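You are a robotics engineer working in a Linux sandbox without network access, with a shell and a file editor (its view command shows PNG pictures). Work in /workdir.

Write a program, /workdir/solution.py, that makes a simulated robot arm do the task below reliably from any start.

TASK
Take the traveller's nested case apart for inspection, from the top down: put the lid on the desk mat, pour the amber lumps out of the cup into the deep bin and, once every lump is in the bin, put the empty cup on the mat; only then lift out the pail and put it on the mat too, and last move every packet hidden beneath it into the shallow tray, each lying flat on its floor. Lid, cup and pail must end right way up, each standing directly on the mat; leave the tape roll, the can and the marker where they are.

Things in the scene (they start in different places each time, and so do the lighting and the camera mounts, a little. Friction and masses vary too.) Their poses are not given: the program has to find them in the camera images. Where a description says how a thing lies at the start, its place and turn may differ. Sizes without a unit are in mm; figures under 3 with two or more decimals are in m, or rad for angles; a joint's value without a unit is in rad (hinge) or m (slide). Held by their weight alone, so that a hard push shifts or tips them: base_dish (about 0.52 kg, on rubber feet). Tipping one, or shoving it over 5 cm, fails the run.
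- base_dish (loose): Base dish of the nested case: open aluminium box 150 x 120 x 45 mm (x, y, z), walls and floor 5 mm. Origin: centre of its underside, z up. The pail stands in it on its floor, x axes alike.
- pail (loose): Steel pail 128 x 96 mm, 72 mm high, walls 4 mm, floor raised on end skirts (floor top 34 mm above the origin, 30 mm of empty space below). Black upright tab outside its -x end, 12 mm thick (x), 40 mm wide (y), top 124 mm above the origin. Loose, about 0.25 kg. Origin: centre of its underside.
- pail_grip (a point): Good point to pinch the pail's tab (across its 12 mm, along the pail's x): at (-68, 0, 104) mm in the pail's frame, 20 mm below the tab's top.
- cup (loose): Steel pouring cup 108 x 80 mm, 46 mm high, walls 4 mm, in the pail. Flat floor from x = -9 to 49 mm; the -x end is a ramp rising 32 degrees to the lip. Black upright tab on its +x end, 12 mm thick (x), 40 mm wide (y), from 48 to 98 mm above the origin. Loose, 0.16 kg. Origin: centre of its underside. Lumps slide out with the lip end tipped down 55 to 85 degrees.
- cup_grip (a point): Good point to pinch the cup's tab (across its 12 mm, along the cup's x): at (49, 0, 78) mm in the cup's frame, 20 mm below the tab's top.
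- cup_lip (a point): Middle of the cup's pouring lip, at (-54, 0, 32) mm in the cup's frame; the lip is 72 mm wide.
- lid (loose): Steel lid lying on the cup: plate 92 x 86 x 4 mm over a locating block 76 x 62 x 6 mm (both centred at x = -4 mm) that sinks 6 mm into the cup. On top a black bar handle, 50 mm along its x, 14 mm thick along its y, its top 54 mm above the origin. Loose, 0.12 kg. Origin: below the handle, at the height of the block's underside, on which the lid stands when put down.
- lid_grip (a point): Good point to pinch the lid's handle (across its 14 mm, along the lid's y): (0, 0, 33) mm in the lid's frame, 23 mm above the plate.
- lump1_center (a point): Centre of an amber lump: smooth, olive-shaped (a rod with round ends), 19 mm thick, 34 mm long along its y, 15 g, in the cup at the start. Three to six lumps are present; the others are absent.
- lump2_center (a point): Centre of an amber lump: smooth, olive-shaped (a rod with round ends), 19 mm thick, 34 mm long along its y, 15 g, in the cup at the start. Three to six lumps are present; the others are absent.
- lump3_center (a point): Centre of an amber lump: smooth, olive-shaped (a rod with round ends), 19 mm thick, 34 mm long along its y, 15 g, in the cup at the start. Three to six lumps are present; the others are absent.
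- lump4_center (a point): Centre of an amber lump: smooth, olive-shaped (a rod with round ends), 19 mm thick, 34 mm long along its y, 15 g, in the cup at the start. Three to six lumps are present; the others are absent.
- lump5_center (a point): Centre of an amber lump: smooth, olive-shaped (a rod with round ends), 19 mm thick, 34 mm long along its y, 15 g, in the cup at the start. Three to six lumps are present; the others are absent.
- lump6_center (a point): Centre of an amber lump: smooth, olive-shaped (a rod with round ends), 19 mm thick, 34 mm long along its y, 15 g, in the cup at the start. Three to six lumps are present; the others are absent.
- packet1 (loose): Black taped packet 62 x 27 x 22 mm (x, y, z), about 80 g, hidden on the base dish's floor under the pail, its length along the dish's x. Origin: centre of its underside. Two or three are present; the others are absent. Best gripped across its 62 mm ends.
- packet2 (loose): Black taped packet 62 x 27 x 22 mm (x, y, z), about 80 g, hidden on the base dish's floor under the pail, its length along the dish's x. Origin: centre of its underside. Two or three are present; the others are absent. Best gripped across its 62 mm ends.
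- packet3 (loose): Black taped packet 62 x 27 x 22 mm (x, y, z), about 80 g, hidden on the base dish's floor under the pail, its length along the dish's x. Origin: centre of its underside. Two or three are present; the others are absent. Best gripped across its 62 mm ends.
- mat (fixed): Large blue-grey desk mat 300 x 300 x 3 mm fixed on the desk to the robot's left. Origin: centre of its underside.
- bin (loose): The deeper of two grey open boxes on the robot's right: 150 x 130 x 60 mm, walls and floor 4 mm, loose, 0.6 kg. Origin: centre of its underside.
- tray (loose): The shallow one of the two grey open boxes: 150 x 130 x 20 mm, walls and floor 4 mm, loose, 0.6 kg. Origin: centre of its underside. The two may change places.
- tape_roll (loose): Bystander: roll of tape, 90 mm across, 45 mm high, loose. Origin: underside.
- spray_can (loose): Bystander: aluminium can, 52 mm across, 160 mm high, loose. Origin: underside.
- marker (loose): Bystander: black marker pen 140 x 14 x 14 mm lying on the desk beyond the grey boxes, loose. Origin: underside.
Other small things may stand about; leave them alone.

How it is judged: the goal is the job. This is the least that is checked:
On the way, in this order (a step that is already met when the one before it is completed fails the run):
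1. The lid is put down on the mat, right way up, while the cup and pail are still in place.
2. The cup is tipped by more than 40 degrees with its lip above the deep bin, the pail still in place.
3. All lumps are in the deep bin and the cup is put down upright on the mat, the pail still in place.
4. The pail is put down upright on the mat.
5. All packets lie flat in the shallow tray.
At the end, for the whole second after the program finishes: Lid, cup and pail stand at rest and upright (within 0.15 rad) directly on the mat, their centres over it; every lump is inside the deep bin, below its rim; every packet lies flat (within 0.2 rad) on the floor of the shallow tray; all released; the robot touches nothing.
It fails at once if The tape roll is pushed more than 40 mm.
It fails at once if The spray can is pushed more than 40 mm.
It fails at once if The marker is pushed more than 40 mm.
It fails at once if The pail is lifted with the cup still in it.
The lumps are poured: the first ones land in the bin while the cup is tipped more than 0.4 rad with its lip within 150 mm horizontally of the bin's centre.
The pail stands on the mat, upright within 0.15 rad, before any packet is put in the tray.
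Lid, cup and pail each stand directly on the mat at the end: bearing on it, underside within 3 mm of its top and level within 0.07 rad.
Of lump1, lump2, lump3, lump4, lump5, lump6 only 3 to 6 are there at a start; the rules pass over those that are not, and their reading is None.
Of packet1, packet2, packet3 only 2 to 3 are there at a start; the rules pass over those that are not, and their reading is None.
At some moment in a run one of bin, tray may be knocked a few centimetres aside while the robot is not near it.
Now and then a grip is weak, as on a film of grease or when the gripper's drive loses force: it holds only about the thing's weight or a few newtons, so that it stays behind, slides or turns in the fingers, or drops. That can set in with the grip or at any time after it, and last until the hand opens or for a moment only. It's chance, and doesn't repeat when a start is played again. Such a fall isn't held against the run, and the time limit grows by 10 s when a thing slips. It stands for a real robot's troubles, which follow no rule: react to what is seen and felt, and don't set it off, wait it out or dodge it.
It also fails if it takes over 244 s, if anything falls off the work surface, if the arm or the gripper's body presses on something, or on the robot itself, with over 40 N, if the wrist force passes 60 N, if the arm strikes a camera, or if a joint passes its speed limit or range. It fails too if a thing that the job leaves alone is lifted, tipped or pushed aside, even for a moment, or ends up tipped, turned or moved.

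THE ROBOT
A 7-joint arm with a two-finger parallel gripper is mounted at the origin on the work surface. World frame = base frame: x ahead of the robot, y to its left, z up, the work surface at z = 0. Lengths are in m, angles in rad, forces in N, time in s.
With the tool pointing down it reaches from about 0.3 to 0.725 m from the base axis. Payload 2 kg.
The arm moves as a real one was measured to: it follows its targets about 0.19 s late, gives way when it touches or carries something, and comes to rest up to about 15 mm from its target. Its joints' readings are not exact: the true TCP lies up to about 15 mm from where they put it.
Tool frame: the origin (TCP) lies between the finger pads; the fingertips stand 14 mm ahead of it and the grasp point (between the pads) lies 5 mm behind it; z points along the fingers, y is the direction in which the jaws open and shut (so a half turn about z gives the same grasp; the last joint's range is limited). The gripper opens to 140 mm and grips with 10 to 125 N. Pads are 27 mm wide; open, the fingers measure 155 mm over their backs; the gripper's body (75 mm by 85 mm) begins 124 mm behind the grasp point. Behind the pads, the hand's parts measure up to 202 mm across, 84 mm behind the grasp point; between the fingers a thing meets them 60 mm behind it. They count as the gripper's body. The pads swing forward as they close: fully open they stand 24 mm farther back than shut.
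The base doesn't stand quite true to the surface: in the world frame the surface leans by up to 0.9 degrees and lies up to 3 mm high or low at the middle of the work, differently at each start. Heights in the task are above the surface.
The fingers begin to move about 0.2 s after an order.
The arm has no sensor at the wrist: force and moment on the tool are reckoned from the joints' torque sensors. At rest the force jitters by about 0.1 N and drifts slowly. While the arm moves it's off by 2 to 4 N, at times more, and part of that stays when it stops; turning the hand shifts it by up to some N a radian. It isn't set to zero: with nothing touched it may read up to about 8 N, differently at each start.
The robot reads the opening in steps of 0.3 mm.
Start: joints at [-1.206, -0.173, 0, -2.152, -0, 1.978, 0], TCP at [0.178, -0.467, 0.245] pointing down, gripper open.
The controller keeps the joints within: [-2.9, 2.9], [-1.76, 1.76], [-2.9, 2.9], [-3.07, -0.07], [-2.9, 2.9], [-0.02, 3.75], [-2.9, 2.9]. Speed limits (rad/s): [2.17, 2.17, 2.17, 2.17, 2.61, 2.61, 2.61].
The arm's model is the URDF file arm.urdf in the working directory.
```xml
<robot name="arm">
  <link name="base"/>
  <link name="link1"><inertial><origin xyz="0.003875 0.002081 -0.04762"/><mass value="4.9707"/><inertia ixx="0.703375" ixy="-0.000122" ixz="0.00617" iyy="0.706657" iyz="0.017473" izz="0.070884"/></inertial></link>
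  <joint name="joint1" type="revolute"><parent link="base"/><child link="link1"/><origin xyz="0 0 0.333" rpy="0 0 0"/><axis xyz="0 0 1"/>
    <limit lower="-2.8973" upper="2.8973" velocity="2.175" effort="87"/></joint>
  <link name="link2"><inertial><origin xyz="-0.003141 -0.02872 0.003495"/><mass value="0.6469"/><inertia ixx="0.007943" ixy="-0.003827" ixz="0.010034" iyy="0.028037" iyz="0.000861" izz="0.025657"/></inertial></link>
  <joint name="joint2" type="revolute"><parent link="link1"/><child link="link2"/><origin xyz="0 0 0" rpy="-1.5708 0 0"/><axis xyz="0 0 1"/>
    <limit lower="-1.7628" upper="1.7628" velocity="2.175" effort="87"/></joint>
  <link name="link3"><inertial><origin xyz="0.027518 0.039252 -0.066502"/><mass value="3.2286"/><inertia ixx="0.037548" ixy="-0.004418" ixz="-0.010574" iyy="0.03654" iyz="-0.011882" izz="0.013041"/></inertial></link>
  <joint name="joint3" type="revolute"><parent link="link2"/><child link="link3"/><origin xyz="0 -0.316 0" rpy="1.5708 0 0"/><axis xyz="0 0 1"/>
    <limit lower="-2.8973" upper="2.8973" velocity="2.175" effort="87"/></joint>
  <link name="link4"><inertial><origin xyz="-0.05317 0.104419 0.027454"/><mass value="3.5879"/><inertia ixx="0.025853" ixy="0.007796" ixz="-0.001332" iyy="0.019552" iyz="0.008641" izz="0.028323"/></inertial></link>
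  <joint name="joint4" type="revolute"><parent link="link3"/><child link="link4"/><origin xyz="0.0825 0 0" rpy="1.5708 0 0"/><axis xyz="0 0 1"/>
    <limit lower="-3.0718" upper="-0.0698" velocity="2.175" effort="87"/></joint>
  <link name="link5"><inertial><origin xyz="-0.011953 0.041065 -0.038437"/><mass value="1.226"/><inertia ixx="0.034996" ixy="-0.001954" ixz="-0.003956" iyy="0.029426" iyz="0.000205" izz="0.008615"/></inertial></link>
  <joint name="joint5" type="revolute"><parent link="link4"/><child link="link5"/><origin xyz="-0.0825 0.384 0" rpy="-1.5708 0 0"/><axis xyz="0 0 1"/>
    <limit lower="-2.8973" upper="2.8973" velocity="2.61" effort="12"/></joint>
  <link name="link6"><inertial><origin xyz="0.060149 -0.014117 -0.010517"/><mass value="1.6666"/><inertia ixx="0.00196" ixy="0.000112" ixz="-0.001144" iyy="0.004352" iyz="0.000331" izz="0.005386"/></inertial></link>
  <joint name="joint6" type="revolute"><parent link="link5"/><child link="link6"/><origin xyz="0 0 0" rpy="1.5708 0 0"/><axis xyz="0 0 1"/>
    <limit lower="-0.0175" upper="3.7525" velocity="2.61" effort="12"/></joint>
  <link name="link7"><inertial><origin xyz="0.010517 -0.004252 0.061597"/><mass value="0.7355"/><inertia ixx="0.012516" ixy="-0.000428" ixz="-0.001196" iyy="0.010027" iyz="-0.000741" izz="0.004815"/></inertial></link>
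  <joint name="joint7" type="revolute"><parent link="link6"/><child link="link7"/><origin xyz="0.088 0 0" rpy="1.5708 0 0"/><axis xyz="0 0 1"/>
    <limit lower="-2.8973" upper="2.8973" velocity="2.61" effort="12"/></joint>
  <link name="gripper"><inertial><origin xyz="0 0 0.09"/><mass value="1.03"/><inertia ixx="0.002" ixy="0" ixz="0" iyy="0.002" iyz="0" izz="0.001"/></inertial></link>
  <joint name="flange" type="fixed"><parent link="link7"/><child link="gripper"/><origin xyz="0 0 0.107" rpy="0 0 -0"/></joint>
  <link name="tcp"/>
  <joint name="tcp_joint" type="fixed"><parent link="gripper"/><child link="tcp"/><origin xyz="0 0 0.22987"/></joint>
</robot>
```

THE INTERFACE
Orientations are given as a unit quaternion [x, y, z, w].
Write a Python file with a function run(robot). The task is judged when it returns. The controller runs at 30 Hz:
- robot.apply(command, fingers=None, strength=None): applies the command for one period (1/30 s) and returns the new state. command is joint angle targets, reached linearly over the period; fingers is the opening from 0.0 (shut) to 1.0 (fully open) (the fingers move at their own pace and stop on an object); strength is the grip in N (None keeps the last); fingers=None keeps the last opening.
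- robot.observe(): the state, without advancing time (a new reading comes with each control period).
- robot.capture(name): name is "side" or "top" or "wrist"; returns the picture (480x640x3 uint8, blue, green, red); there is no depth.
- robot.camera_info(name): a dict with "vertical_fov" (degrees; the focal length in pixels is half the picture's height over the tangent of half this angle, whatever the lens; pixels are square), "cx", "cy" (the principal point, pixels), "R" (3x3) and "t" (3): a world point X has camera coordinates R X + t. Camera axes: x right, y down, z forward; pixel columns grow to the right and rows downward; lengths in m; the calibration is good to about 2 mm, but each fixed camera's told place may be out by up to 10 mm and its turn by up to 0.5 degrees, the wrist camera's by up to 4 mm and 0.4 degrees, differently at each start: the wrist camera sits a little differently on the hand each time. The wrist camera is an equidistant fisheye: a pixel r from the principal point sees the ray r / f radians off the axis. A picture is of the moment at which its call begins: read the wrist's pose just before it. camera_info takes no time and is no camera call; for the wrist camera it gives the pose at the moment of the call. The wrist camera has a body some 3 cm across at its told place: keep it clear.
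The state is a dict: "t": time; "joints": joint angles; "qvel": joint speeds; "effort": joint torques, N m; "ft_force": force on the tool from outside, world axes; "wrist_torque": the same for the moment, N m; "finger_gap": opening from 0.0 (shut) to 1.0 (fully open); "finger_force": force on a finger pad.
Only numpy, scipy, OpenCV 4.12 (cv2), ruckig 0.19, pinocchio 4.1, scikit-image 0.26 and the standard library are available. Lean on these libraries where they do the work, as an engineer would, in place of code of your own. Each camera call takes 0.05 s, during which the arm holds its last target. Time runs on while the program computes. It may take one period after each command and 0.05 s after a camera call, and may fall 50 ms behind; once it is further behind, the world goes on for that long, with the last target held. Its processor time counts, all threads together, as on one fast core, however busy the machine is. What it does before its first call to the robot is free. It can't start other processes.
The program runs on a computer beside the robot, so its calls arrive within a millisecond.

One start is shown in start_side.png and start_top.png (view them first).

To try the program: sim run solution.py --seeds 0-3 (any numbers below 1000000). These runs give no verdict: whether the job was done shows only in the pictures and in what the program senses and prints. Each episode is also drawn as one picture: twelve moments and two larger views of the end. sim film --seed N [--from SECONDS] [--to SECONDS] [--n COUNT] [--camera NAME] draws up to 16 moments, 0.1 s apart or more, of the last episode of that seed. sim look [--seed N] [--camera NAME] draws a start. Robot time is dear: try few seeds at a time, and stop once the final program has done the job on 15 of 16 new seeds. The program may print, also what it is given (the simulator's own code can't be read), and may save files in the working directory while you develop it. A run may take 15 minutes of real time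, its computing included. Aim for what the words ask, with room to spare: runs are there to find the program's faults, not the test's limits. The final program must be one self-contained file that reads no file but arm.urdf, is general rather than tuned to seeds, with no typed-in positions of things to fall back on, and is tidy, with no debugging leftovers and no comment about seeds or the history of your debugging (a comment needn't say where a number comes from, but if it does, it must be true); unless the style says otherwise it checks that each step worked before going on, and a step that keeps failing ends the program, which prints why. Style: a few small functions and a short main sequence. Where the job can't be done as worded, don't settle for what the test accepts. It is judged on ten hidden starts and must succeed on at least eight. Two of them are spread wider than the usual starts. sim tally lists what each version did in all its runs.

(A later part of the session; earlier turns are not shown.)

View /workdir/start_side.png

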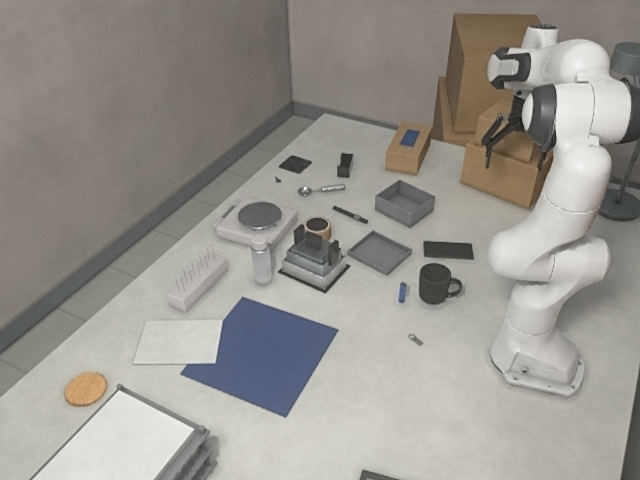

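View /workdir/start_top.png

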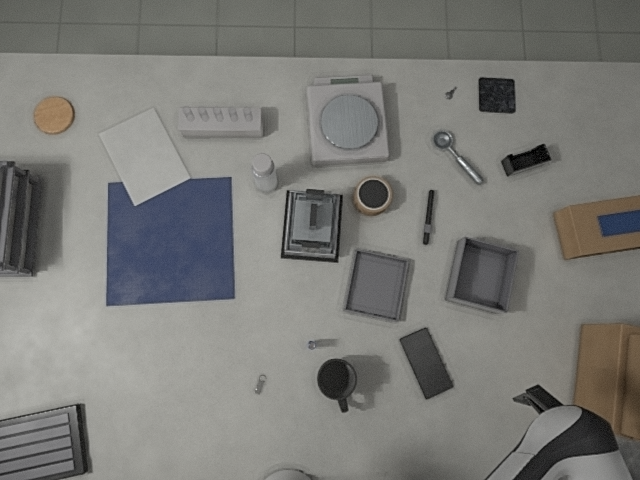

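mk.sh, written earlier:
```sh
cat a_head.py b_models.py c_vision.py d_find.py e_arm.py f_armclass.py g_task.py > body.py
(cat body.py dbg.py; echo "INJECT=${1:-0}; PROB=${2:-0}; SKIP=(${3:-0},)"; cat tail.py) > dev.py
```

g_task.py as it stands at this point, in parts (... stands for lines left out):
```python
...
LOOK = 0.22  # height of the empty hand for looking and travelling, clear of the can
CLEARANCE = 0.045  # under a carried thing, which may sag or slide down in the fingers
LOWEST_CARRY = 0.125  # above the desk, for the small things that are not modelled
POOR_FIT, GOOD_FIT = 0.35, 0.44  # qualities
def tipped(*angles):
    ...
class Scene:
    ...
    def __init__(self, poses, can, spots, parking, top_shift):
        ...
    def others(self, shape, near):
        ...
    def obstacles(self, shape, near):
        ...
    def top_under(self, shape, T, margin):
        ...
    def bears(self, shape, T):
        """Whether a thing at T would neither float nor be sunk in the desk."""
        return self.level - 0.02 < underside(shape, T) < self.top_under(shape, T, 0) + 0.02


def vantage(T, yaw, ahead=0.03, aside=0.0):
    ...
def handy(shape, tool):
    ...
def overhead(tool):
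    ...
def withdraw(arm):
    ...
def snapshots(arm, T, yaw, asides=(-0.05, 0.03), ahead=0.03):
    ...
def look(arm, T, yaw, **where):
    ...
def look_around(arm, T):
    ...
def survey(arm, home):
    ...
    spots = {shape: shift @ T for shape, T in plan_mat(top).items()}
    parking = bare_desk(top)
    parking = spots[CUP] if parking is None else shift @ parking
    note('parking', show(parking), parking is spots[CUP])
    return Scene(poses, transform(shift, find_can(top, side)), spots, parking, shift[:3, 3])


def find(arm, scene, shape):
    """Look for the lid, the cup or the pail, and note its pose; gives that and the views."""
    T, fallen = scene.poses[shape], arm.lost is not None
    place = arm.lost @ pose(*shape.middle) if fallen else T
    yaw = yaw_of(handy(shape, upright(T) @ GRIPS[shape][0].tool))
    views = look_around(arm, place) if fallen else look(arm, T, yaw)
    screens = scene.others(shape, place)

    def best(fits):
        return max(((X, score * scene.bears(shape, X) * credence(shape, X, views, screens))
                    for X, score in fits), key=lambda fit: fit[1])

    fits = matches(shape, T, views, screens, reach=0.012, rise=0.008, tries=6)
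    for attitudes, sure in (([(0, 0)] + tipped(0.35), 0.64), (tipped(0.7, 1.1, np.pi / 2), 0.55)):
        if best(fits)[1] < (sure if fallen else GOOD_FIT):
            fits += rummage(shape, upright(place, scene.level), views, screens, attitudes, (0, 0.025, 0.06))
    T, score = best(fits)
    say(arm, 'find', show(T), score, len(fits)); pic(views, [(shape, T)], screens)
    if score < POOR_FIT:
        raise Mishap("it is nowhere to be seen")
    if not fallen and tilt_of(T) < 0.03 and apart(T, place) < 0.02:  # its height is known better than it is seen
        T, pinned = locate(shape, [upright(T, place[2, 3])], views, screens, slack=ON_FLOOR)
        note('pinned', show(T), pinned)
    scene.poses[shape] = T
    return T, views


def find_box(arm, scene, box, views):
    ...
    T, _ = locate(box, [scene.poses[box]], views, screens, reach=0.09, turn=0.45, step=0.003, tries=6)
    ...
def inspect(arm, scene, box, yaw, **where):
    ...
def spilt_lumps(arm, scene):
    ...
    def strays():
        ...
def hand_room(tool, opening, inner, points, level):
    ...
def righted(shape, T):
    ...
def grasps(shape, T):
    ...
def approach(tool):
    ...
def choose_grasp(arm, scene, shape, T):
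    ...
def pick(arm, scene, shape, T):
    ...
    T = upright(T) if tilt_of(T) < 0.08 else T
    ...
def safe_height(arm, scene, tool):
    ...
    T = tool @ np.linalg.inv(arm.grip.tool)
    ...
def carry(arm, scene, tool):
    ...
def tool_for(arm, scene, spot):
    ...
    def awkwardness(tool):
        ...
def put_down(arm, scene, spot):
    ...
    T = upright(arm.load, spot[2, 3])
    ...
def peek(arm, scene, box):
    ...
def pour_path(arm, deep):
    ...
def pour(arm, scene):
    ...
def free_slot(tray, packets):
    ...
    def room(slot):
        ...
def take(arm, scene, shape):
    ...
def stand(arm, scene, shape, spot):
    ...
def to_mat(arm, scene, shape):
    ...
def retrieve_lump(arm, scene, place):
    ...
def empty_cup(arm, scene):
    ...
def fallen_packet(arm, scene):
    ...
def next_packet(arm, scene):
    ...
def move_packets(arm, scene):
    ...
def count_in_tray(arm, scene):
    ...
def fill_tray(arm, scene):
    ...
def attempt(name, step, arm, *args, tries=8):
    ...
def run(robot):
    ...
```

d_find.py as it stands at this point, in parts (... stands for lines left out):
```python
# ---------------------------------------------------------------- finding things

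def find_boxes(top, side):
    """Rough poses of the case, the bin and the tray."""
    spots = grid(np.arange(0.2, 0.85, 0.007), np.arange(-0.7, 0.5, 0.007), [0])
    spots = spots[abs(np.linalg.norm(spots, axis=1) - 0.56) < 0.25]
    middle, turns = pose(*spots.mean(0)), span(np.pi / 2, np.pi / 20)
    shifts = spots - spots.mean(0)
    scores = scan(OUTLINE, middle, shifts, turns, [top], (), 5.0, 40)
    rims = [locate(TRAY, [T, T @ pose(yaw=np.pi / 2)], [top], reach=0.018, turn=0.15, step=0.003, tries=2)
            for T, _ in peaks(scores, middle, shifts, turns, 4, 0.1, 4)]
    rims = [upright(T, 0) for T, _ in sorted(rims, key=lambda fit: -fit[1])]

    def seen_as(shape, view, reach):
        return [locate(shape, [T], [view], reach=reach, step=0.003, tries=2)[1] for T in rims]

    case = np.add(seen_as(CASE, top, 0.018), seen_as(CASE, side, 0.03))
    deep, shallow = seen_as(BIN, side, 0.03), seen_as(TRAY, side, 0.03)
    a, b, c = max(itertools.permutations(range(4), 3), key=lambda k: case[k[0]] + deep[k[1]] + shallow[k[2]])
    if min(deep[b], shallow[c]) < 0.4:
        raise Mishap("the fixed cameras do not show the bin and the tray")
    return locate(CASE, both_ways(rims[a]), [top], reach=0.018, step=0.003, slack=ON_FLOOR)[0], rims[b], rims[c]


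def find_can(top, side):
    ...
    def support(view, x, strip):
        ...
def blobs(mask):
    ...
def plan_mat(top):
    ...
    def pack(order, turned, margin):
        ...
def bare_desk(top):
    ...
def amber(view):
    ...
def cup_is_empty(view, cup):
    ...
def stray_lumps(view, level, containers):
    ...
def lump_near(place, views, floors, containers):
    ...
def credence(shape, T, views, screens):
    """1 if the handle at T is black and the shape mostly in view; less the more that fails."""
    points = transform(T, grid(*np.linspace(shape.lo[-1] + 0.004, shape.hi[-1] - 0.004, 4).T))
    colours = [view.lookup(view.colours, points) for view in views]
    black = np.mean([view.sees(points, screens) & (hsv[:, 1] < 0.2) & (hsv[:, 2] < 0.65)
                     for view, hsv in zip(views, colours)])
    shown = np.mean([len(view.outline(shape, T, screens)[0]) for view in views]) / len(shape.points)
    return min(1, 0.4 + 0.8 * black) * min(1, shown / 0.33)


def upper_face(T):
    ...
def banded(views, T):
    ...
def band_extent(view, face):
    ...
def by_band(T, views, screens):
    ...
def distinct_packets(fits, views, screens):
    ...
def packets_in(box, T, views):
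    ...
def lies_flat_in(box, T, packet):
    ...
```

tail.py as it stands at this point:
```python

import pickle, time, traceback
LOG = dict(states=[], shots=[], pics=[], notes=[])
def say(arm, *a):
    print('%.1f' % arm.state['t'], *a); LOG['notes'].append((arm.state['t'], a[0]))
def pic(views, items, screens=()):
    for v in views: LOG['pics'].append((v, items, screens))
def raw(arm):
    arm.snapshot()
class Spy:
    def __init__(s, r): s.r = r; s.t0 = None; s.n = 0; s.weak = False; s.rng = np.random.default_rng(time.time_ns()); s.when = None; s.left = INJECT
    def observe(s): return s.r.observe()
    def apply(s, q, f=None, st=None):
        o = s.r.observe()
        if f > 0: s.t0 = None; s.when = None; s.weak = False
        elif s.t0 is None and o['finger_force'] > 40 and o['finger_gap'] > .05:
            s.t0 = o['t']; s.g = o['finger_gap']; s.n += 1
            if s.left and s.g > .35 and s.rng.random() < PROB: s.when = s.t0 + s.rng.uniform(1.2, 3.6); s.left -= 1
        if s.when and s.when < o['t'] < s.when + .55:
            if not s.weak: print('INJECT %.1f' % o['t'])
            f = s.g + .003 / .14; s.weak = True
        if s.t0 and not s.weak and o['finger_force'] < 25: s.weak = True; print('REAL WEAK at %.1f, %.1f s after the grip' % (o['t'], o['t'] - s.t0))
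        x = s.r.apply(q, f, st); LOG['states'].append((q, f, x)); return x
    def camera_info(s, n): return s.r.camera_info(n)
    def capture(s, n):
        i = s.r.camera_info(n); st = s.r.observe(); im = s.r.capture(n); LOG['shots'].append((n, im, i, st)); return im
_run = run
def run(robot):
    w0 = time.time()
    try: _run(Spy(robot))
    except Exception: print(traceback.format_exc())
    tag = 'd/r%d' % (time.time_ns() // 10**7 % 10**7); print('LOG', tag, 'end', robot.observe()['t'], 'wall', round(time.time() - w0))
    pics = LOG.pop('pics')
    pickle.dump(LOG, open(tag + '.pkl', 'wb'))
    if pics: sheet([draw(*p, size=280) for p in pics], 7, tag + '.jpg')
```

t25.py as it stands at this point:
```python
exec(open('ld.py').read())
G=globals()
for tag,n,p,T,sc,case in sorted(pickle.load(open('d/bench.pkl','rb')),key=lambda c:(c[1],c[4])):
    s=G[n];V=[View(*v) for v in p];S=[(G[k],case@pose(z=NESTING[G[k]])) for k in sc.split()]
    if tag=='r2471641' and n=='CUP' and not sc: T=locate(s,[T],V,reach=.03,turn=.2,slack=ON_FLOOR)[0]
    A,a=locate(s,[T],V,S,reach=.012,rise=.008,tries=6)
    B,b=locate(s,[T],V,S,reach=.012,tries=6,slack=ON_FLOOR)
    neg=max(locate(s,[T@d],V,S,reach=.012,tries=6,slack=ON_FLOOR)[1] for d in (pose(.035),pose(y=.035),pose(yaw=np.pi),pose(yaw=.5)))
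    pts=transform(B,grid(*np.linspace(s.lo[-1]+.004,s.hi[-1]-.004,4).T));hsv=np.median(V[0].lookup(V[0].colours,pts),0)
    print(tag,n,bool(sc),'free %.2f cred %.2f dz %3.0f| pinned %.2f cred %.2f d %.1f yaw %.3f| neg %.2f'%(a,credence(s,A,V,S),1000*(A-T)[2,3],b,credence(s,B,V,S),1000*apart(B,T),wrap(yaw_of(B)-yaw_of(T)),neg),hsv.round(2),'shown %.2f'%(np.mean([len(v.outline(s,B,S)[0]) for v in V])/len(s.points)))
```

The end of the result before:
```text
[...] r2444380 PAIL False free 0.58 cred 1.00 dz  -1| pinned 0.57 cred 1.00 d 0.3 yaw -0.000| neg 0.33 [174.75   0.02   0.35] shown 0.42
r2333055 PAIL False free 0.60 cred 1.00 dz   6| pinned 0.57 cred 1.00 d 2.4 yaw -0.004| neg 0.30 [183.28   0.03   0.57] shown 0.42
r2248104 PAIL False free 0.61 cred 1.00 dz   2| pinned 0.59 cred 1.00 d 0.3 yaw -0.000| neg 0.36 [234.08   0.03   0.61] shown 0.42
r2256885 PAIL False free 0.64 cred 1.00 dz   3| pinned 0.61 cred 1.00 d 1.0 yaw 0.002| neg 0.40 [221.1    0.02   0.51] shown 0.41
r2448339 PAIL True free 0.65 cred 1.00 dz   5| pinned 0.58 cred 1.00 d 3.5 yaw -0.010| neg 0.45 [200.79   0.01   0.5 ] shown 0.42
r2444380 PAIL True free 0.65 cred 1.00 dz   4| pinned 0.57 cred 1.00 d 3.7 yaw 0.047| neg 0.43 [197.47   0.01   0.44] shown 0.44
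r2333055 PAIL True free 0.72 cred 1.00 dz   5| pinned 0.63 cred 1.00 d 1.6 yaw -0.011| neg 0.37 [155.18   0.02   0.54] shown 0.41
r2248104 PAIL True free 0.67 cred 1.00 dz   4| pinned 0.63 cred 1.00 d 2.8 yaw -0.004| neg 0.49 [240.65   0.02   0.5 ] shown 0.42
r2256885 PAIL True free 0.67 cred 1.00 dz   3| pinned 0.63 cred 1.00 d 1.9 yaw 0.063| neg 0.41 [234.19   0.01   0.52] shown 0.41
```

```bash
cd /workdir && python3 - <<'E'
def sub(f,a,b):
    s=open(f).read(); assert s.count(a)==1,(f,a,s.count(a)); open(f,'w').write(s.replace(a,b))
s=open('g_task.py').read()
a=s.index('def find(arm');b=s.index('def find_box')
s=s[:a]+'''def search(scene, shape, place, views, screens):
    """The pose of a thing that lies somewhere about a place, perhaps toppled."""
    fits = matches(shape, scene.poses[shape], views, screens, reach=0.012, rise=0.008, tries=6)
    for attitudes in ([(0, 0)] + tipped(0.35), tipped(0.7, 1.1, np.pi / 2)):
        fits += rummage(shape, upright(place, scene.level), views, screens, attitudes, (0, 0.025, 0.06))
        T, score = max(((X, score * scene.bears(shape, X) * credence(shape, X, views, screens))
                        for X, score in fits), key=lambda fit: fit[1])
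        if score > 0.55:
            break
    note('search', show(T), score, len(fits)); pic(views, [(shape, T)], screens)
    if score < GOOD_FIT:
        raise Mishap("it is nowhere to be seen")
    return T


def find(arm, scene, shape):
    """Look for the lid, the cup or the pail, and note its pose; gives that and the views."""
    T = scene.poses[shape]
    if arm.lost is not None:
        place = arm.lost @ pose(*shape.middle)
        views = look_around(arm, place)
        T = search(scene, shape, place, views, scene.others(shape, place))
    else:
        views = look(arm, T, yaw_of(handy(shape, upright(T) @ GRIPS[shape][0].tool)))
        screens = scene.others(shape, T)
        seen, score = locate(shape, [T], views, screens, reach=0.012, rise=0.008, tries=6)
        say(arm, 'find', show(seen), score); pic(views, [(shape, seen)], screens)
        if score < GOOD_FIT or tilt_of(seen) > 0.03:
            T = search(scene, shape, T, views, screens)
        else:  # it stands as it was left, so its height is known better than it is seen
            T, _ = locate(shape, [upright(seen, T[2, 3])], views, screens, reach=0.004, turn=0, slack=ON_FLOOR)
    scene.poses[shape] = T
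    return T, views


'''+s[b:]
open('g_task.py','w').write(s)
sub('g_task.py','self.top_under(shape, T, 0) + 0.02','self.top_under(shape, T, 0.012) + 0.02')
sub('d_find.py','hsv[:, 2] < 0.65','hsv[:, 2] < 0.75')
sub('tail.py','s.g + .003 / .14','s.g + .007 / .14')
sub('tail.py','s.g > .35 and','.35 < s.g < .5 and')
E
cat > t26.py <<'E'
exec(open('ld.py').read());exec(open('g_task.py').read())
G=globals()
class A: lost=None
def say(a,*x): print('   ',*x,end='')
def pic(*a): pass
def look(a,*x,**k): return a.V
look_around=look
for tag,n,p,T,sc,case in sorted(pickle.load(open('d/bench.pkl','rb')),key=lambda c:(c[1],c[4])):
    s=G[n];a=A();a.V=[View(*v) for v in p];P={G[k]:case@pose(z=NESTING[G[k]]) for k in ['DISH']+sc.split()}
    if tag=='r2471641' and n=='CUP' and not sc: T=locate(s,[T],a.V,reach=.03,turn=.2,slack=ON_FLOOR)[0]
    P[s]=T;S=Scene(P,np.array([[2,2,.16]]),None,None,None)
    print(tag,n,bool(sc),end='');X,_=find(a,S,s);print(' -> d %.1f yaw %.3f'%(1000*apart(X,T),wrap(yaw_of(X)-yaw_of(T))))
    if n=='CUP' and tag in('r2471641','r2464247','r2248104','r2328192') or n=='PAIL' and tag=='r2444380':
        try: X=search(S,s,T,a.V,S.others(s,T));print('      off',difference(X,T))
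        except Mishap as e: print(e)
E
python3 t26.py
```

```text
r2448339 CUP False    find (508.3 245.2 3.0 yaw -0.001 tilt 0.003) 0.6688693017161071 -> d 0.3 yaw -0.001
r2444380 CUP False    find (643.4 213.8 13.0 yaw -0.143 tilt 0.002) 0.6302040843484168 -> d 0.6 yaw 0.004
r2471641 CUP False    find (504.3 316.3 7.3 yaw -0.136 tilt 0.005) 0.5234898382057266 -> d 0.1 yaw 0.001
    search (504.3 316.2 8.1 yaw -0.136 tilt 0.005) 0.5301504385331 30
      off [ 0.0004 -0.0003  0.0055 -0.0011 -0.0048  0.0018]
r2328192 CUP False    find (683.3 -29.2 6.8 yaw -3.137 tilt 0.007) 0.532933759055102 -> d 2.1 yaw -0.008
    search (686.6 -29.9 5.7 yaw -3.136 tilt 0.058) 0.6148804686240034 18
      off [ 0.0034 -0.0008  0.0058 -0.0248 -0.0519  0.0024]
r2328192 CUP False    find (683.1 -29.1 5.0 yaw -3.140 tilt 0.007) 0.4985745201737378 -> d 1.4 yaw -0.005
    search (687.2 -30.3 5.7 yaw -3.134 tilt 0.060) 0.6378333974417731 18
      off [ 0.0041 -0.0012  0.0058 -0.0307 -0.0521  0.0066]
r2333055 CUP False    find (255.0 337.9 5.3 yaw -0.007 tilt 0.007) 0.6683275961070949 -> d 0.7 yaw 0.002
r2333055 CUP False    find (255.5 337.4 3.5 yaw -0.000 tilt 0.006) 0.6654239239090094 -> d 0.5 yaw 0.000
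r2333055 CUP False    find (590.4 227.8 8.8 yaw -0.041 tilt 0.001) 0.6538856403652571 -> d 0.7 yaw -0.001
r2248104 CUP False    find (660.5 175.8 8.2 yaw 0.030 tilt 0.004) 0.5819835995241592 -> d 0.5 yaw 0.000
    search (661.0 175.1 7.6 yaw 0.027 tilt 0.023) 0.625282930927519 18
      off [ 0.0011 -0.0007  0.0044 -0.0224 -0.0069 -0.004 ]
r2256885 CUP False    find (566.9 163.6 7.9 yaw 0.139 tilt 0.006) 0.6995582041295219 -> d 0.5 yaw -0.000
r2151410 CUP False    find (578.3 211.5 6.8 yaw -0.144 tilt 0.003) 0.7081174564496896 -> d 0.9 yaw 0.002
r2149799 CUP False    find (536.9 196.9 5.9 yaw 0.077 tilt 0.002) 0.6443677818752017 -> d 0.5 yaw -0.001
r2156566 CUP False    find (548.9 242.5 3.7 yaw -1.659 tilt 0.003) 0.6291176656889796 -> d 0.3 yaw -0.002
r2150713 CUP False    find (493.1 243.6 1.4 yaw -0.011 tilt 0.004) 0.640909050307238 -> d 1.4 yaw 0.001
r2205353 CUP False    find (681.2 -28.4 5.2 yaw -3.138 tilt 0.007) 0.5323367096100922 -> d 1.2 yaw 0.008
r2211348 CUP False    find (589.5 233.2 8.7 yaw -0.032 tilt 0.002) 0.6079147256339457 -> d 0.8 yaw -0.003
r2448339 CUP True    find (521.2 81.6 38.8 yaw 0.330 tilt 0.003) 0.6937148199467618 -> d 5.5 yaw -0.001
r2464247 CUP True    find (539.1 -85.7 43.1 yaw -0.409 tilt 0.004) 0.6697179266991302 -> d 1.7 yaw -0.000
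    search (539.2 -85.8 42.9 yaw -0.409 tilt 0.005) 0.6682005403129986 18
      off [-0.0012 -0.0017  0.006  -0.003   0.0034 -0.0017]
r2464247 CUP True    find (534.9 -84.7 42.6 yaw -0.404 tilt 0.001) 0.6519931279069494 -> d 4.2 yaw 0.004
    search (534.9 -84.7 42.0 yaw -0.403 tilt 0.002) 0.6543235255074553 18
      off [-0.0055 -0.0006  0.0051  0.0006  0.002   0.0041]
r2444380 CUP True    find (566.7 39.8 46.2 yaw -0.119 tilt 0.004) 0.6261296241144287 -> d 0.6 yaw 0.008
r2471641 CUP True    find (634.7 34.0 42.9 yaw 0.168 tilt 0.004) 0.6236737205439187 -> d 2.3 yaw -0.001
    search (634.7 34.0 42.9 yaw 0.168 tilt 0.004) 0.6211755040412066 18
      off [-0.0017  0.001   0.0044  0.0001 -0.0042 -0.0023]
r2328192 CUP True    find (509.6 102.5 42.9 yaw -0.168 tilt 0.005) 0.6121001360140247 -> d 2.1 yaw -0.008
    search (509.6 102.5 43.4 yaw -0.168 tilt 0.006) 0.6168905961496168 18
      off [-0.0001  0.0017  0.0075 -0.004   0.0045 -0.0034]
r2333055 CUP True    find (566.8 15.7 44.0 yaw -0.156 tilt 0.004) 0.7417761009061163 -> d 1.5 yaw -0.003
r2248104 CUP True    find (625.8 -6.4 44.8 yaw 0.064 tilt 0.003) 0.5023922563123493 -> d 7.4 yaw 0.004
    search (626.5 -6.4 44.0 yaw 0.064 tilt 0.005) 0.5237039558908696 30
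      off [-0.0014  0.0022  0.0048 -0.0014  0.0044  0.005 ]
r2256885 CUP True    find (667.9 11.6 42.8 yaw -0.374 tilt 0.007) 0.6308587603226071 -> d 2.8 yaw -0.016
r2151410 CUP True    find (651.1 55.0 45.6 yaw 0.168 tilt 0.004) 0.6600181743212049 -> d 1.8 yaw 0.002
r2149799 CUP True    find (679.8 -13.1 45.4 yaw 0.034 tilt 0.004) 0.6053941036650217 -> d 5.4 yaw -0.002
r2156566 CUP True    find (548.4 -33.2 45.8 yaw -0.177 tilt 0.003) 0.6837067959407913 -> d 0.7 yaw -0.003
r2150713 CUP True    find (574.6 70.9 39.8 yaw -0.060 tilt 0.003) 0.6975950636277796 -> d 5.3 yaw -0.005
r2205353 CUP True    find (510.0 101.0 40.6 yaw -0.171 tilt 0.006) 0.6537004002692702 -> d 5.2 yaw -0.007
r2211348 CUP True    find (566.9 15.8 44.1 yaw -0.158 tilt 0.004) 0.7073466818501505 -> d 1.5 yaw -0.003
r2448339 LID False    find (381.0 246.6 -3.3 yaw -0.002 tilt 0.001) 0.7092610949438909 -> d 0.1 yaw 0.001
r2464247 LID False    find (422.3 179.2 3.3 yaw -0.070 tilt 0.003) 0.7411617162796286 -> d 0.2 yaw -0.000
r2444380 LID False    find (531.5 227.0 4.9 yaw -0.273 tilt 0.003) 0.7290350286559657 -> d 0.0 yaw -0.002
r2471641 LID False    find (376.6 339.4 4.4 yaw -0.136 tilt 0.006) 0.7205592238969255 -> d 0.2 yaw -0.000
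r2328192 LID False    find (399.7 253.9 -0.5 yaw -0.065 tilt 0.005) 0.6854831001730913 -> d 0.1 yaw 0.000
r2333055 LID False    find (463.6 236.0 4.3 yaw -0.038 tilt 0.002) 0.7473720607802635 -> d 0.0 yaw -0.000
r2248104 LID False    find (541.2 173.9 -0.6 yaw 0.017 tilt 0.005) 0.6627011281702591 -> d 0.3 yaw 0.001
r2256885 LID False    find (440.3 150.2 -0.6 yaw 0.235 tilt 0.005) 0.7188328299821191 -> d 0.3 yaw 0.000
r2448339 LID True    find (519.4 79.3 74.8 yaw 0.332 tilt 0.006) 0.6803816939667139 -> d 3.1 yaw 0.002
r2464247 LID True    find (537.9 -85.3 77.9 yaw -0.409 tilt 0.002) 0.7777375597943792 -> d 2.7 yaw -0.003
r2444380 LID True    find (564.3 39.5 80.1 yaw -0.121 tilt 0.005) 0.7235447542575576 -> d 0.9 yaw -0.000
r2471641 LID True    find (631.4 32.3 79.6 yaw 0.169 tilt 0.002) 0.7439203747294753 -> d 5.0 yaw -0.001
r2328192 LID True    find (507.3 100.2 77.4 yaw -0.165 tilt 0.009) 0.6796872086498629 -> d 2.5 yaw -0.004
r2333055 LID True    find (565.2 16.3 79.3 yaw -0.154 tilt 0.000) 0.7721009563275503 -> d 1.1 yaw -0.002
r2248104 LID True    find (624.3 -8.0 76.0 yaw 0.063 tilt 0.009) 0.6416435116143939 -> d 3.7 yaw 0.003
r2256885 LID True    find (667.8 12.9 75.2 yaw -0.363 tilt 0.001) 0.7208958851906803 -> d 4.2 yaw -0.006
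r2448339 PAIL False    find (407.3 371.1 0.0 yaw -0.010 tilt 0.004) 0.6132970012334038 -> d 0.3 yaw -0.001
r2444380 PAIL False    find (566.6 345.0 4.1 yaw -0.141 tilt 0.001) 0.5801978042301735 -> d 0.4 yaw -0.001
    search (571.2 344.4 7.9 yaw -0.149 tilt 0.036) 0.6432294239770249 18
      off [ 0.0048 -0.0007  0.003   0.0016 -0.0359 -0.0093]
r2333055 PAIL False    find (494.5 358.2 8.7 yaw -0.032 tilt 0.003) 0.6046909170007828 -> d 2.4 yaw -0.004
r2248104 PAIL False    find (568.0 296.3 4.8 yaw 0.022 tilt 0.002) 0.6083437573023558 -> d 0.3 yaw -0.000
r2256885 PAIL False    find (450.9 271.8 7.3 yaw 0.144 tilt 0.003) 0.6400520789841279 -> d 1.1 yaw 0.002
r2448339 PAIL True    find (520.6 80.4 5.1 yaw 0.326 tilt 0.005) 0.647082580517013 -> d 3.5 yaw -0.010
r2444380 PAIL True    find (565.6 39.9 11.0 yaw -0.118 tilt 0.003) 0.6529419152486138 -> d 1.5 yaw 0.006
    search (565.5 39.9 10.9 yaw -0.117 tilt 0.003) 0.660073361342024 18
      off [ 0.0004  0.0001  0.004  -0.0013 -0.0031  0.0048]
r2333055 PAIL True    find (566.4 15.9 9.7 yaw -0.159 tilt 0.003) 0.7239195767378429 -> d 1.4 yaw -0.012
r2248104 PAIL True    find (627.3 -8.1 9.4 yaw 0.060 tilt 0.006) 0.6681916018384674 -> d 2.9 yaw -0.004
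r2256885 PAIL True    find (670.1 11.3 8.7 yaw -0.297 tilt 0.006) 0.6740991193316775 -> d 1.9 yaw 0.063
```

```bash
cd /workdir && python3 - <<'E'
def sub(f,a,b):
    s=open(f).read(); assert s.count(a)==1,(f,a,s.count(a)); open(f,'w').write(s.replace(a,b))
sub('g_task.py','''        if score < GOOD_FIT or tilt_of(seen) > 0.03:
            T = search(scene, shape, T, views, screens)
        else:  # it stands as it was left, so its height is known better than it is seen
            T, _ = locate(shape, [upright(seen, T[2, 3])], views, screens, reach=0.004, turn=0, slack=ON_FLOOR)
''','''        if score > GOOD_FIT and tilt_of(seen) < 0.03:
            T = upright(seen, T[2, 3])  # it stands as it was left, so its height is known better than it is seen
        else:
            T = search(scene, shape, T, views, screens)
''')
E
sh mk.sh 2 1.0; sim run dev.py --seeds 104,106,107,108 > o.txt 2>&1; grep -v "pinned\|parking\|cost 0.0 " o.txt | cut -c1-220
```

```text
seed 104: ran (157.28 s, 19.2 s of it while the program computed)
  peaks (forces smoothed over 0.04 s; joint_speed as a share of its limit): {'wrist_N': 8.38, 'joint_speed': 0.51}
  printed:
    5.8 case (519.8 -68.9 -0.1 yaw -0.390 tilt 0.000) (540.4 -84.1 -2.2 yaw -0.407 tilt 0.016) 0.5510964276046046 [-0.0022 -0.0011  0.0006]
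    9.9 find (537.8 -85.3 77.9 yaw -0.409 tilt 0.002) 0.7774860693961885
    13.2 grip [ 0.0002 -0.     -0.0009  0.0001  0.0012 -0.0008] 0.012539999999999999 58.52555883843961
    18.6 touch [ 0.0018  0.0003  0.0015  0.0022 -0.0047 -0.0006]
    22.4 find (421.8 179.0 3.0 yaw -0.073 tilt 0.004) 0.7704609464211858
    26.1 find (539.2 -85.7 43.0 yaw -0.410 tilt 0.004) 0.6839117941941685
    29.3 grip [ 0.0001 -0.0002 -0.0008 -0.0003  0.0009  0.001 ] 0.01089 58.75380098819733
    32.7 box (486.5 -464.8 4.1 yaw 0.080 tilt 0.001) 0.8636733376655449
    34.0 box (486.4 -464.8 3.2 yaw 0.079 tilt 0.001) 0.8665288004046636
    54.2 touch [ 0.0007  0.0002  0.0007  0.002  -0.002   0.0002]
    57.8 find (548.8 168.0 8.2 yaw -0.067 tilt 0.001) 0.6994656130180584
    60.9 find (539.0 -85.7 8.3 yaw -0.409 tilt 0.003) 0.6868082734742543
    64.5 grip [ 0.0001 -0.0004 -0.0009 -0.0012  0.0018  0.0012] 0.01089 60.60466647148132
    70.3 touch [ 0.0023  0.0014  0.002   0.0037 -0.0073 -0.0004]
    74.0 find (454.9 301.0 3.8 yaw -0.067 tilt 0.003) 0.6236502930745588
    77.7 box (539.8 -85.7 4.4 yaw -0.409 tilt 0.002) 0.7491244947028267
        band 27.0
        band 27.0
        band 27.0
    77.7 packets (551.6 -57.4 9.4 yaw -0.394 tilt 0.000) (522.8 -115.0 9.4 yaw -0.416 tilt 0.000) (538.9 -86.0 9.4 yaw -0.391 tilt 0.000)
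        grasp cost 0.07 width 0.062 tilt 0.0 lean 0.0
    80.1 closer [-0.0018  0.0023 -0.     -0.     -0.      0.0054] 0.5482517338888051
    82.1 grip [-0.0001  0.0001 -0.0013 -0.001   0.0013  0.0007] 0.05907 61.717658042907715
    84.7 box (520.3 -265.5 3.7 yaw 0.017 tilt 0.001) 0.8477132501634391
    INJECT 85.0
    86 s, packets: it slipped out of the fingers
        band 27.0
        band 26.5
    89.5 fallen (537.5 -85.2 9.1 yaw -0.397 tilt 0.072) (523.5 -113.2 7.7 yaw -0.392 tilt 0.001)
    95.1 box (539.6 -85.9 3.4 yaw -0.411 tilt 0.002) 0.7030931209157777
        band 27.0
        band 26.5
    95.1 packets (539.1 -85.7 8.3 yaw -0.414 tilt 0.000) (523.4 -113.7 8.3 yaw -0.364 tilt 0.000)
        grasp cost 0.08 width 0.062 tilt 0.0 lean 0.0
    97.4 closer [-0.0019  0.0019 -0.     -0.     -0.      0.0242] 0.5810669611807499
    99.4 grip [-0.0002 -0.0003 -0.0013 -0.001   0.0014  0.0025] 0.05907 61.60978317260742
    INJECT 101.3
    101.9 box (520.2 -265.7 3.6 yaw 0.016 tilt 0.001) 0.8266273036196425
        band 27.5
    102 s, packets: it slipped out of the fingers
        band 27.0
        band 29.0
    106.0 fallen (524.1 -113.1 8.5 yaw -0.404 tilt 0.017) (580.6 -154.9 51.0 yaw -0.662 tilt 0.001) (541.8 -237.1 12.9 yaw -1.656 tilt 0.162)
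    111.3 closer [-0.0021 -0.0005 -0.      0.     -0.      0.0367] 0.512758228016951
    113.4 grip [-0.     -0.0004 -0.0011 -0.0015  0.0014  0.    ] 0.05907 60.568004194319656
    REAL WEAK at 113.5, 0.3 s after the grip
    114 s, packets: the grip went weak
        band 27.0
        band 27.5
    118.0 fallen (523.7 -112.9 8.9 yaw -0.404 tilt 0.000) (541.8 -236.7 13.5 yaw -1.658 tilt 0.166) (582.7 -155.3 51.3 yaw -0.645 tilt 0.018)
    123.5 closer [-0.0017 -0.0008 -0.      0.     -0.      0.0258] 0.5043427753236761
    125.5 grip [-0.     -0.0005 -0.001  -0.0017  0.0014  0.0009] 0.05907 60.6902833440472
    127.4 box (520.2 -265.6 3.4 yaw 0.016 tilt 0.001) 0.8603812220531541
        band 27.5
    131.4 touch [ 0.0005 -0.0008  0.0019 -0.0028 -0.0011  0.0009]
    136.1 box (539.8 -85.7 4.4 yaw -0.409 tilt 0.002) 0.7562535828999416
        band 26.0
    136.1 packets (523.7 -112.8 9.4 yaw -0.410 tilt 0.000)
    138.4 closer [-0.0016  0.0017 -0.     -0.      0.     -0.0226] 0.4815992029946199
    140.4 grip [-0.0001 -0.0002 -0.0013 -0.0008  0.0015  0.0019] 0.05907 61.434985399246216
    143.1 box (520.2 -265.7 3.5 yaw 0.015 tilt 0.001) 0.8394293303827982
        band 27.5
        band 27.5
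    147.3 touch [ 0.0006 -0.0009 -0.0016 -0.0034 -0.0014  0.0003]
    151.9 box (539.2 -85.6 1.4 yaw -0.410 tilt 0.001) 0.7424960630225518
    151.9 packets
    155.3 box (519.0 -267.4 -8.8 yaw 0.014 tilt 0.001) 0.6861631154828931
        band 28.0
        band 28.0
        band 28.0
    155.3 final (22.6 22.9 4.1 yaw -1.710 tilt 0.000) (-35.8 -3.3 4.1 yaw -1.571 tilt 0.000) (57.6 -4.3 4.0 yaw -1.618 tilt 0.000)
    Done.
    LOG d/r2551426 end 155.6667 wall 497
seed 106: ran (169.49 s, 16.51 s of it while the program computed)
  peaks (forces smoothed over 0.04 s; joint_speed as a share of its limit): {'wrist_N': 9.46, 'joint_speed': 0.55}
  printed:
    7.2 case (620.2 37.4 -0.0 yaw 0.187 tilt 0.001) (635.9 32.9 -2.3 yaw 0.174 tilt 0.008) 0.4964656133323892 [ 0.0001 -0.0002  0.001 ]
    11.1 find (631.4 32.3 79.6 yaw 0.169 tilt 0.002) 0.7647885142338281
    14.4 grip [ 0.0004 -0.0002 -0.0001 -0.0003 -0.0001 -0.0009] 0.012539999999999999 59.741736986400156
    20.3 touch [ 0.0012  0.0015  0.0007  0.0044 -0.0037 -0.0008]
    27.1 find (376.0 338.8 4.4 yaw -0.137 tilt 0.006) 0.7269699459935326
    31.0 find (634.3 35.2 42.6 yaw 0.165 tilt 0.004) 0.6146681232990684
    34.2 grip [-0.0001  0.0001 -0.0007  0.0002  0.0007  0.0006] 0.01089 58.86746048927307
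    38.5 box (416.8 -474.3 -0.6 yaw -0.115 tilt 0.001) 0.8338446464554848
    56.9 box (493.5 -445.0 -10.7 yaw -0.096 tilt 0.001) 0.6207996681490775
    59.7 touch [ 0.0008  0.0005  0.0002  0.0029 -0.0017  0.0005]
    63.4 find (503.7 316.5 8.5 yaw -0.138 tilt 0.005) 0.5351506704568952
    66.9 find (633.4 34.0 7.4 yaw 0.172 tilt 0.002) 0.6205719495681564
    70.5 grip [ 0.0002 -0.0001 -0.0009 -0.0023  0.001   0.0021] 0.010559999999999998 62.742308378219604
    76.9 touch [ 0.0015  0.0019  0.0027  0.0054 -0.0054 -0.0014]
    80.7 find (416.2 455.5 3.0 yaw -0.123 tilt 0.004) 0.5778182055005107
    84.6 box (638.1 33.7 7.5 yaw 0.168 tilt 0.003) 0.6991887181118772
        band 26.5
        band 27.0
        band 27.5
    84.6 packets (635.4 64.3 12.5 yaw 0.187 tilt 0.000) (648.5 2.9 12.5 yaw 0.233 tilt 0.000) (640.4 34.1 12.5 yaw 0.173 tilt 0.000)
        grasp cost 0.08 width 0.062 tilt 0.0 lean 0.0
    87.0 closer [-0.003  -0.0006 -0.     -0.      0.     -0.0163] 0.49704758839584934
    89.0 grip [-0.0004 -0.0003 -0.0012 -0.0017  0.0005  0.0013] 0.05907 62.43207952720695
    INJECT 91.7
    92.1 box (422.8 -153.9 0.3 yaw 0.154 tilt 0.001) 0.7981522502947827
    93 s, packets: it slipped out of the fingers
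        band 23.5
    96.6 fallen (483.9 -25.8 16.3 yaw -0.309 tilt 1.571)
        grasp cost 0.89 width 0.062 tilt 0.57 lean 0.4
    103.9 grip [-0.0003 -0.0003 -0.0009 -0.002   0.002  -0.001 ] 0.05907 61.46300085423718
    INJECT 106.6
    106.8 box (423.2 -153.3 0.9 yaw 0.153 tilt 0.001) 0.8061878423433047
    107 s, packets: it slipped out of the fingers
        band 23.5
    111.3 fallen (486.5 -36.7 16.6 yaw -0.447 tilt 1.571)
        grasp cost 0.89 width 0.062 tilt 0.57 lean 0.4
    118.5 grip [-0.0005 -0.0003 -0.0014 -0.0019  0.0026 -0.0009] 0.05907 61.5997734283701
    121.3 box (423.2 -153.3 0.8 yaw 0.154 tilt 0.001) 0.8020787887476586
    125.0 touch [ 0.0053 -0.0011  0.004   0.0004 -0.0119  0.0007]
    131.1 box (638.0 33.7 7.6 yaw 0.169 tilt 0.002) 0.711682430698198
        band 27.0
        band 35.5
    131.1 packets (647.6 7.1 12.6 yaw 0.173 tilt 0.000) (640.2 34.0 12.6 yaw 0.181 tilt 0.000)
        grasp cost 0.15 width 0.062 tilt 0.0 lean 0.0
    133.6 closer [-0.0028 -0.     -0.      0.      0.     -0.0074] 0.4733494119900967
    135.6 grip [-0.0005 -0.0002 -0.0012 -0.0008  0.0007  0.0029] 0.05874 62.643160840671044
    138.6 box (422.9 -153.5 0.9 yaw 0.153 tilt 0.001) 0.8134860861543063
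        band 27.0
    142.6 touch [ 0.0008 -0.0008  0.0027 -0.0018 -0.0027 -0.0007]
    147.6 box (638.1 33.8 7.6 yaw 0.168 tilt 0.002) 0.7154656999290862
        band 35.0
    147.6 packets (648.3 4.1 12.6 yaw 0.170 tilt 0.000)
    149.9 closer [-0.0031  0.0006 -0.     -0.      0.      0.02  ] 0.4145027591141022
    152.0 grip [ 0.      0.0001 -0.0011 -0.0002  0.0006  0.0009] 0.05874 62.22828762737663
    155.0 box (422.9 -153.4 1.0 yaw 0.153 tilt 0.002) 0.8134194640694438
        band 27.5
        band 27.5
    158.8 touch [ 0.0009 -0.0011  0.0024 -0.0017 -0.0033 -0.0011]
    163.8 box (638.1 33.7 7.5 yaw 0.169 tilt 0.001) 0.7072632257125777
    163.8 packets
    167.6 box (421.4 -160.5 -10.4 yaw 0.150 tilt 0.001) 0.6937362825648384
        band 28.5
        band 28.0
        band 28.0
    167.6 final (-31.4 0.8 4.1 yaw -1.597 tilt 0.000) (8.4 0.3 4.0 yaw -1.599 tilt 0.000) (52.6 0.2 4.1 yaw -1.580 tilt 0.000)
    Done.
    LOG d/r2553491 end 167.9417 wall 518
seed 107: ran (147.55 s, 14.73 s of it while the program computed)
  peaks (forces smoothed over 0.04 s; joint_speed as a share of its limit): {'wrist_N': 9.68, 'joint_speed': 0.53}
  printed:
    7.1 case (644.6 24.7 -0.1 yaw 0.072 tilt 0.001) (658.1 22.4 -1.3 yaw 0.059 tilt 0.022) 0.5818810559447364 [-0.0003  0.0004 -0.002 ]
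    11.4 find (653.3 23.8 80.9 yaw 0.056 tilt 0.001) 0.6375976185325418
    14.6 grip [ 0.0001 -0.0001 -0.0008 -0.0003  0.0007 -0.0007] 0.012539999999999999 59.20395076274872
    20.5 touch [ 0.0014  0.0012 -0.0018  0.0032 -0.0041 -0.0002]
    24.3 find (388.0 266.8 2.3 yaw -0.087 tilt 0.002) 0.7620523472962603
    28.6 find (656.7 23.9 45.6 yaw 0.057 tilt 0.003) 0.6497756395871483
    31.7 grip [-0.0002 -0.0001 -0.0007 -0.0002  0.0006  0.0009] 0.010559999999999998 58.80395829677582
    35.9 box (464.5 -455.6 8.3 yaw -0.204 tilt 0.002) 0.7020731123315321
    53.7 box (492.8 -431.9 -13.7 yaw -0.182 tilt 0.001) 0.600511258827906
    56.5 touch [ 0.0006  0.0005 -0.0015  0.0025 -0.0013  0.0006]
    60.1 find (514.6 251.5 4.5 yaw -0.093 tilt 0.002) 0.6612402520160147
    63.6 find (658.3 23.8 7.4 yaw 0.056 tilt 0.004) 0.6853137208109581
    67.3 grip [ 0.0002 -0.0003 -0.0009 -0.0027  0.0009  0.0019] 0.010559999999999998 61.606950759887695
    73.6 touch [ 0.0018  0.0019 -0.0012  0.0049 -0.0058 -0.0008]
    77.3 find (423.0 386.2 -2.2 yaw -0.095 tilt 0.003) 0.6380979875364005
    81.2 box (659.9 22.6 3.1 yaw 0.057 tilt 0.004) 0.7629960196034256
        band 27.5
        band 26.0
    81.2 packets (664.2 -7.9 8.1 yaw 0.059 tilt 0.000) (658.2 53.6 8.1 yaw 0.076 tilt 0.000)
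    83.6 closer [-0.0033  0.0031 -0.      0.      0.     -0.0086] 0.6290458941233376
    85.7 grip [-0.0006 -0.0004 -0.0012 -0.001   0.0006  0.0016] 0.05907 62.05145746188562
    INJECT 87.9
    88.6 box (529.1 -200.0 -4.1 yaw -0.111 tilt 0.002) 0.7181706843343941
    89 s, packets: it slipped out of the fingers
        band 28.5
    92.8 fallen (663.6 -7.2 13.6 yaw 0.071 tilt 0.101) (583.9 -110.6 6.5 yaw -0.391 tilt 0.001)
    98.6 closer [-0.0038  0.0001 -0.      0.     -0.      0.0154] 0.45843534881107734
    100.6 grip [-0.0005 -0.0002 -0.0013 -0.0013  0.0011  0.0005] 0.05874 62.948069115891485
    INJECT 102.4
    102.9 box (529.3 -199.7 -3.8 yaw -0.110 tilt 0.002) 0.7451494672411197
    103 s, packets: it slipped out of the fingers
        band 29.0
    107.3 fallen (587.4 -92.2 5.6 yaw -0.354 tilt 0.001) (664.0 -6.5 13.7 yaw 0.071 tilt 0.153)
    111.9 closer [-0.0034  0.0016 -0.      0.     -0.      0.0038] 0.5398575891287578
    113.9 grip [-0.0004  0.     -0.0013 -0.0013  0.0011  0.0003] 0.05907 63.02984989568358
    116.1 box (529.3 -199.6 -3.8 yaw -0.110 tilt 0.002) 0.735878250888876
    120.1 touch [ 0.0007 -0.0005  0.0096 -0.003  -0.0023  0.0007]
    125.2 box (659.8 22.6 2.5 yaw 0.056 tilt 0.004) 0.7351833732272477
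        band 27.5
    125.2 packets (664.2 -7.9 7.6 yaw 0.063 tilt 0.000)
    127.5 closer [-0.0033  0.002  -0.      0.     -0.     -0.0009] 0.5276949708769058
    129.6 grip [-0.0007  0.     -0.0012 -0.0011  0.0007  0.0013] 0.05907 61.94378216896439
    132.4 box (529.4 -200.0 -3.7 yaw -0.111 tilt 0.002) 0.7540008231085173
        band 28.0
    136.5 touch [ 0.0006 -0.0008  0.0068 -0.0035 -0.0018  0.0003]
    141.7 box (659.9 22.7 4.8 yaw 0.058 tilt 0.004) 0.7391830158206915
    141.7 packets
    145.5 box (530.1 -203.1 -6.8 yaw -0.111 tilt 0.001) 0.7446752740300586
        band 27.5
        band 30.5
    145.5 final (-39.7 -2.1 4.1 yaw -1.565 tilt 0.000) (47.7 -2.9 4.1 yaw -1.591 tilt 0.000)
    Done.
    LOG d/r2547394 end 145.9583 wall 457
seed 108: ran (158.51 s, 14.72 s of it while the program computed)
  peaks (forces smoothed over 0.04 s; joint_speed as a share of its limit): {'wrist_N': 17.14, 'joint_speed': 0.51}
  printed:
    6.2 case (639.6 -57.8 -0.0 yaw -0.228 tilt 0.001) (650.5 -65.3 1.1 yaw -0.247 tilt 0.028) 0.5570285870677398 [-0.0027 -0.0009 -0.0027]
    9.9 find (647.2 -64.9 80.9 yaw -0.246 tilt 0.003) 0.7283058867384644
    13.2 grip [ 0.0001 -0.0001 -0.0008 -0.0003  0.0008 -0.0006] 0.012539999999999999 59.07430212661893
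    REAL WEAK at 14.5, 1.5 s after the grip
    18.9 touch [ 0.0006 -0.0001  0.0026  0.0014 -0.001  -0.0012]
    22.7 find (463.3 235.6 2.1 yaw 0.032 tilt 0.003) 0.7151063557185919
    26.6 find (648.6 -64.8 47.5 yaw -0.250 tilt 0.002) 0.6093609730373635
    29.8 grip [-0.0002 -0.     -0.0007  0.0001  0.0006  0.0008] 0.01089 59.01859760284424
    REAL WEAK at 29.9, 0.3 s after the grip
    31 s, cup: the grip went weak
    33.8 find (650.8 -65.0 45.0 yaw -0.253 tilt 0.001) 0.6069191680670198
    37.2 grip [-0.0002 -0.     -0.0006  0.0001  0.0007  0.0011] 0.01089 58.8121622800827
    40.2 box (553.8 -273.7 4.1 yaw -0.114 tilt 0.001) 0.7490027113943487
    REAL WEAK at 40.5, 3.4 s after the grip
    60.0 touch [ 0.0002  0.      0.0046  0.0015 -0.0007  0.0005]
    63.7 find (588.6 235.2 11.1 yaw 0.038 tilt 0.004) 0.5880501523067216
    67.2 find (647.8 -64.4 9.7 yaw -0.252 tilt 0.003) 0.5943804939883184
    70.9 grip [ 0.0001 -0.001  -0.0008 -0.0036  0.0013  0.0022] 0.010559999999999998 62.24838852882385
    77.0 touch [ 0.0021  0.0014  0.0013  0.004  -0.0074 -0.0008]
    80.8 find (484.3 360.6 0.3 yaw 0.023 tilt 0.003) 0.5684377424288666
    84.8 box (651.8 -65.6 7.1 yaw -0.251 tilt 0.005) 0.777424852098275
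        band 26.5
        band 35.0
    84.8 packets (640.0 -94.8 12.1 yaw -0.250 tilt 0.000) (650.5 -65.9 12.2 yaw -0.240 tilt 0.000)
        grasp cost 0.08 width 0.062 tilt 0.0 lean 0.0
    87.1 closer [-0.0023  0.0018 -0.     -0.      0.      0.0311] 0.4750274142551084
    89.1 grip [-0.0005 -0.0009 -0.0012 -0.0038  0.0011  0.0036] 0.05907 62.12483255118059
    INJECT 91.7
    92 s, packets: it slipped out of the fingers
        band 30.0
    96.9 fallen (533.3 -386.3 8.6 yaw -0.647 tilt 0.042) (576.4 -206.7 2.6 yaw -2.975 tilt 0.908)
    102.7 closer [-0.002  -0.0002 -0.      0.      0.     -0.0204] 0.45564654612333466
    104.7 grip [ 0.0005 -0.      0.0009 -0.0035  0.0004  0.0018] 0.05808 63.96467201737323
    INJECT 106.0
    107 s, packets: it slipped out of the fingers
        band 28.0
    110.8 fallen (538.8 -391.6 6.4 yaw -0.680 tilt 0.000)
    116.3 closer [-0.0041 -0.0014 -0.      0.     -0.      0.0085] 0.4838091653447614
    121.4 grip [-0.0001 -0.0005  0.0025 -0.0015 -0.0013 -0.0001] 0.05808 62.584565094075515
    124.0 box (474.1 -503.1 3.7 yaw 2.931 tilt 0.002) 0.7718434405490705
    127.7 touch [-0.0001 -0.0003  0.0082 -0.0012 -0.001  -0.0013]
    133.5 box (651.7 -65.6 7.9 yaw -0.251 tilt 0.004) 0.7612352256850249
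        band 34.5
    133.5 packets (639.9 -94.9 12.9 yaw -0.243 tilt 0.000)
    136.1 closer [-0.0018  0.0022 -0.     -0.      0.     -0.035 ] 0.45186873362790037
    138.1 grip [-0.0003  0.0002 -0.0011  0.0011  0.0006  0.0063] 0.05907 61.922253500815714
    141.8 box (474.2 -503.5 3.5 yaw 2.932 tilt 0.001) 0.7539841939468641
        band 27.0
    145.7 touch [ 0.0003 -0.0002 -0.0012 -0.0007 -0.001  -0.0007]
    151.6 box (651.6 -65.5 7.4 yaw -0.250 tilt 0.004) 0.7698630592347261
    151.6 packets
    156.4 box (473.4 -506.5 2.3 yaw 2.931 tilt 0.001) 0.6149490956789274
        band 26.5
        band 27.0
    156.4 final (40.7 0.6 4.0 yaw 1.573 tilt 0.000) (-49.4 2.1 4.0 yaw 1.568 tilt 0.000)
    Done.
    LOG d/r2548526 end 156.9667 wall 469
seed 104 drawn, picture: /workdir/pics/film_50_104.png
seed 106 drawn, picture: /workdir/pics/film_50_106.png
seed 107 drawn, picture: /workdir/pics/film_50_107.png
seed 108 drawn, picture: /workdir/pics/film_50_108.png
4 run
```

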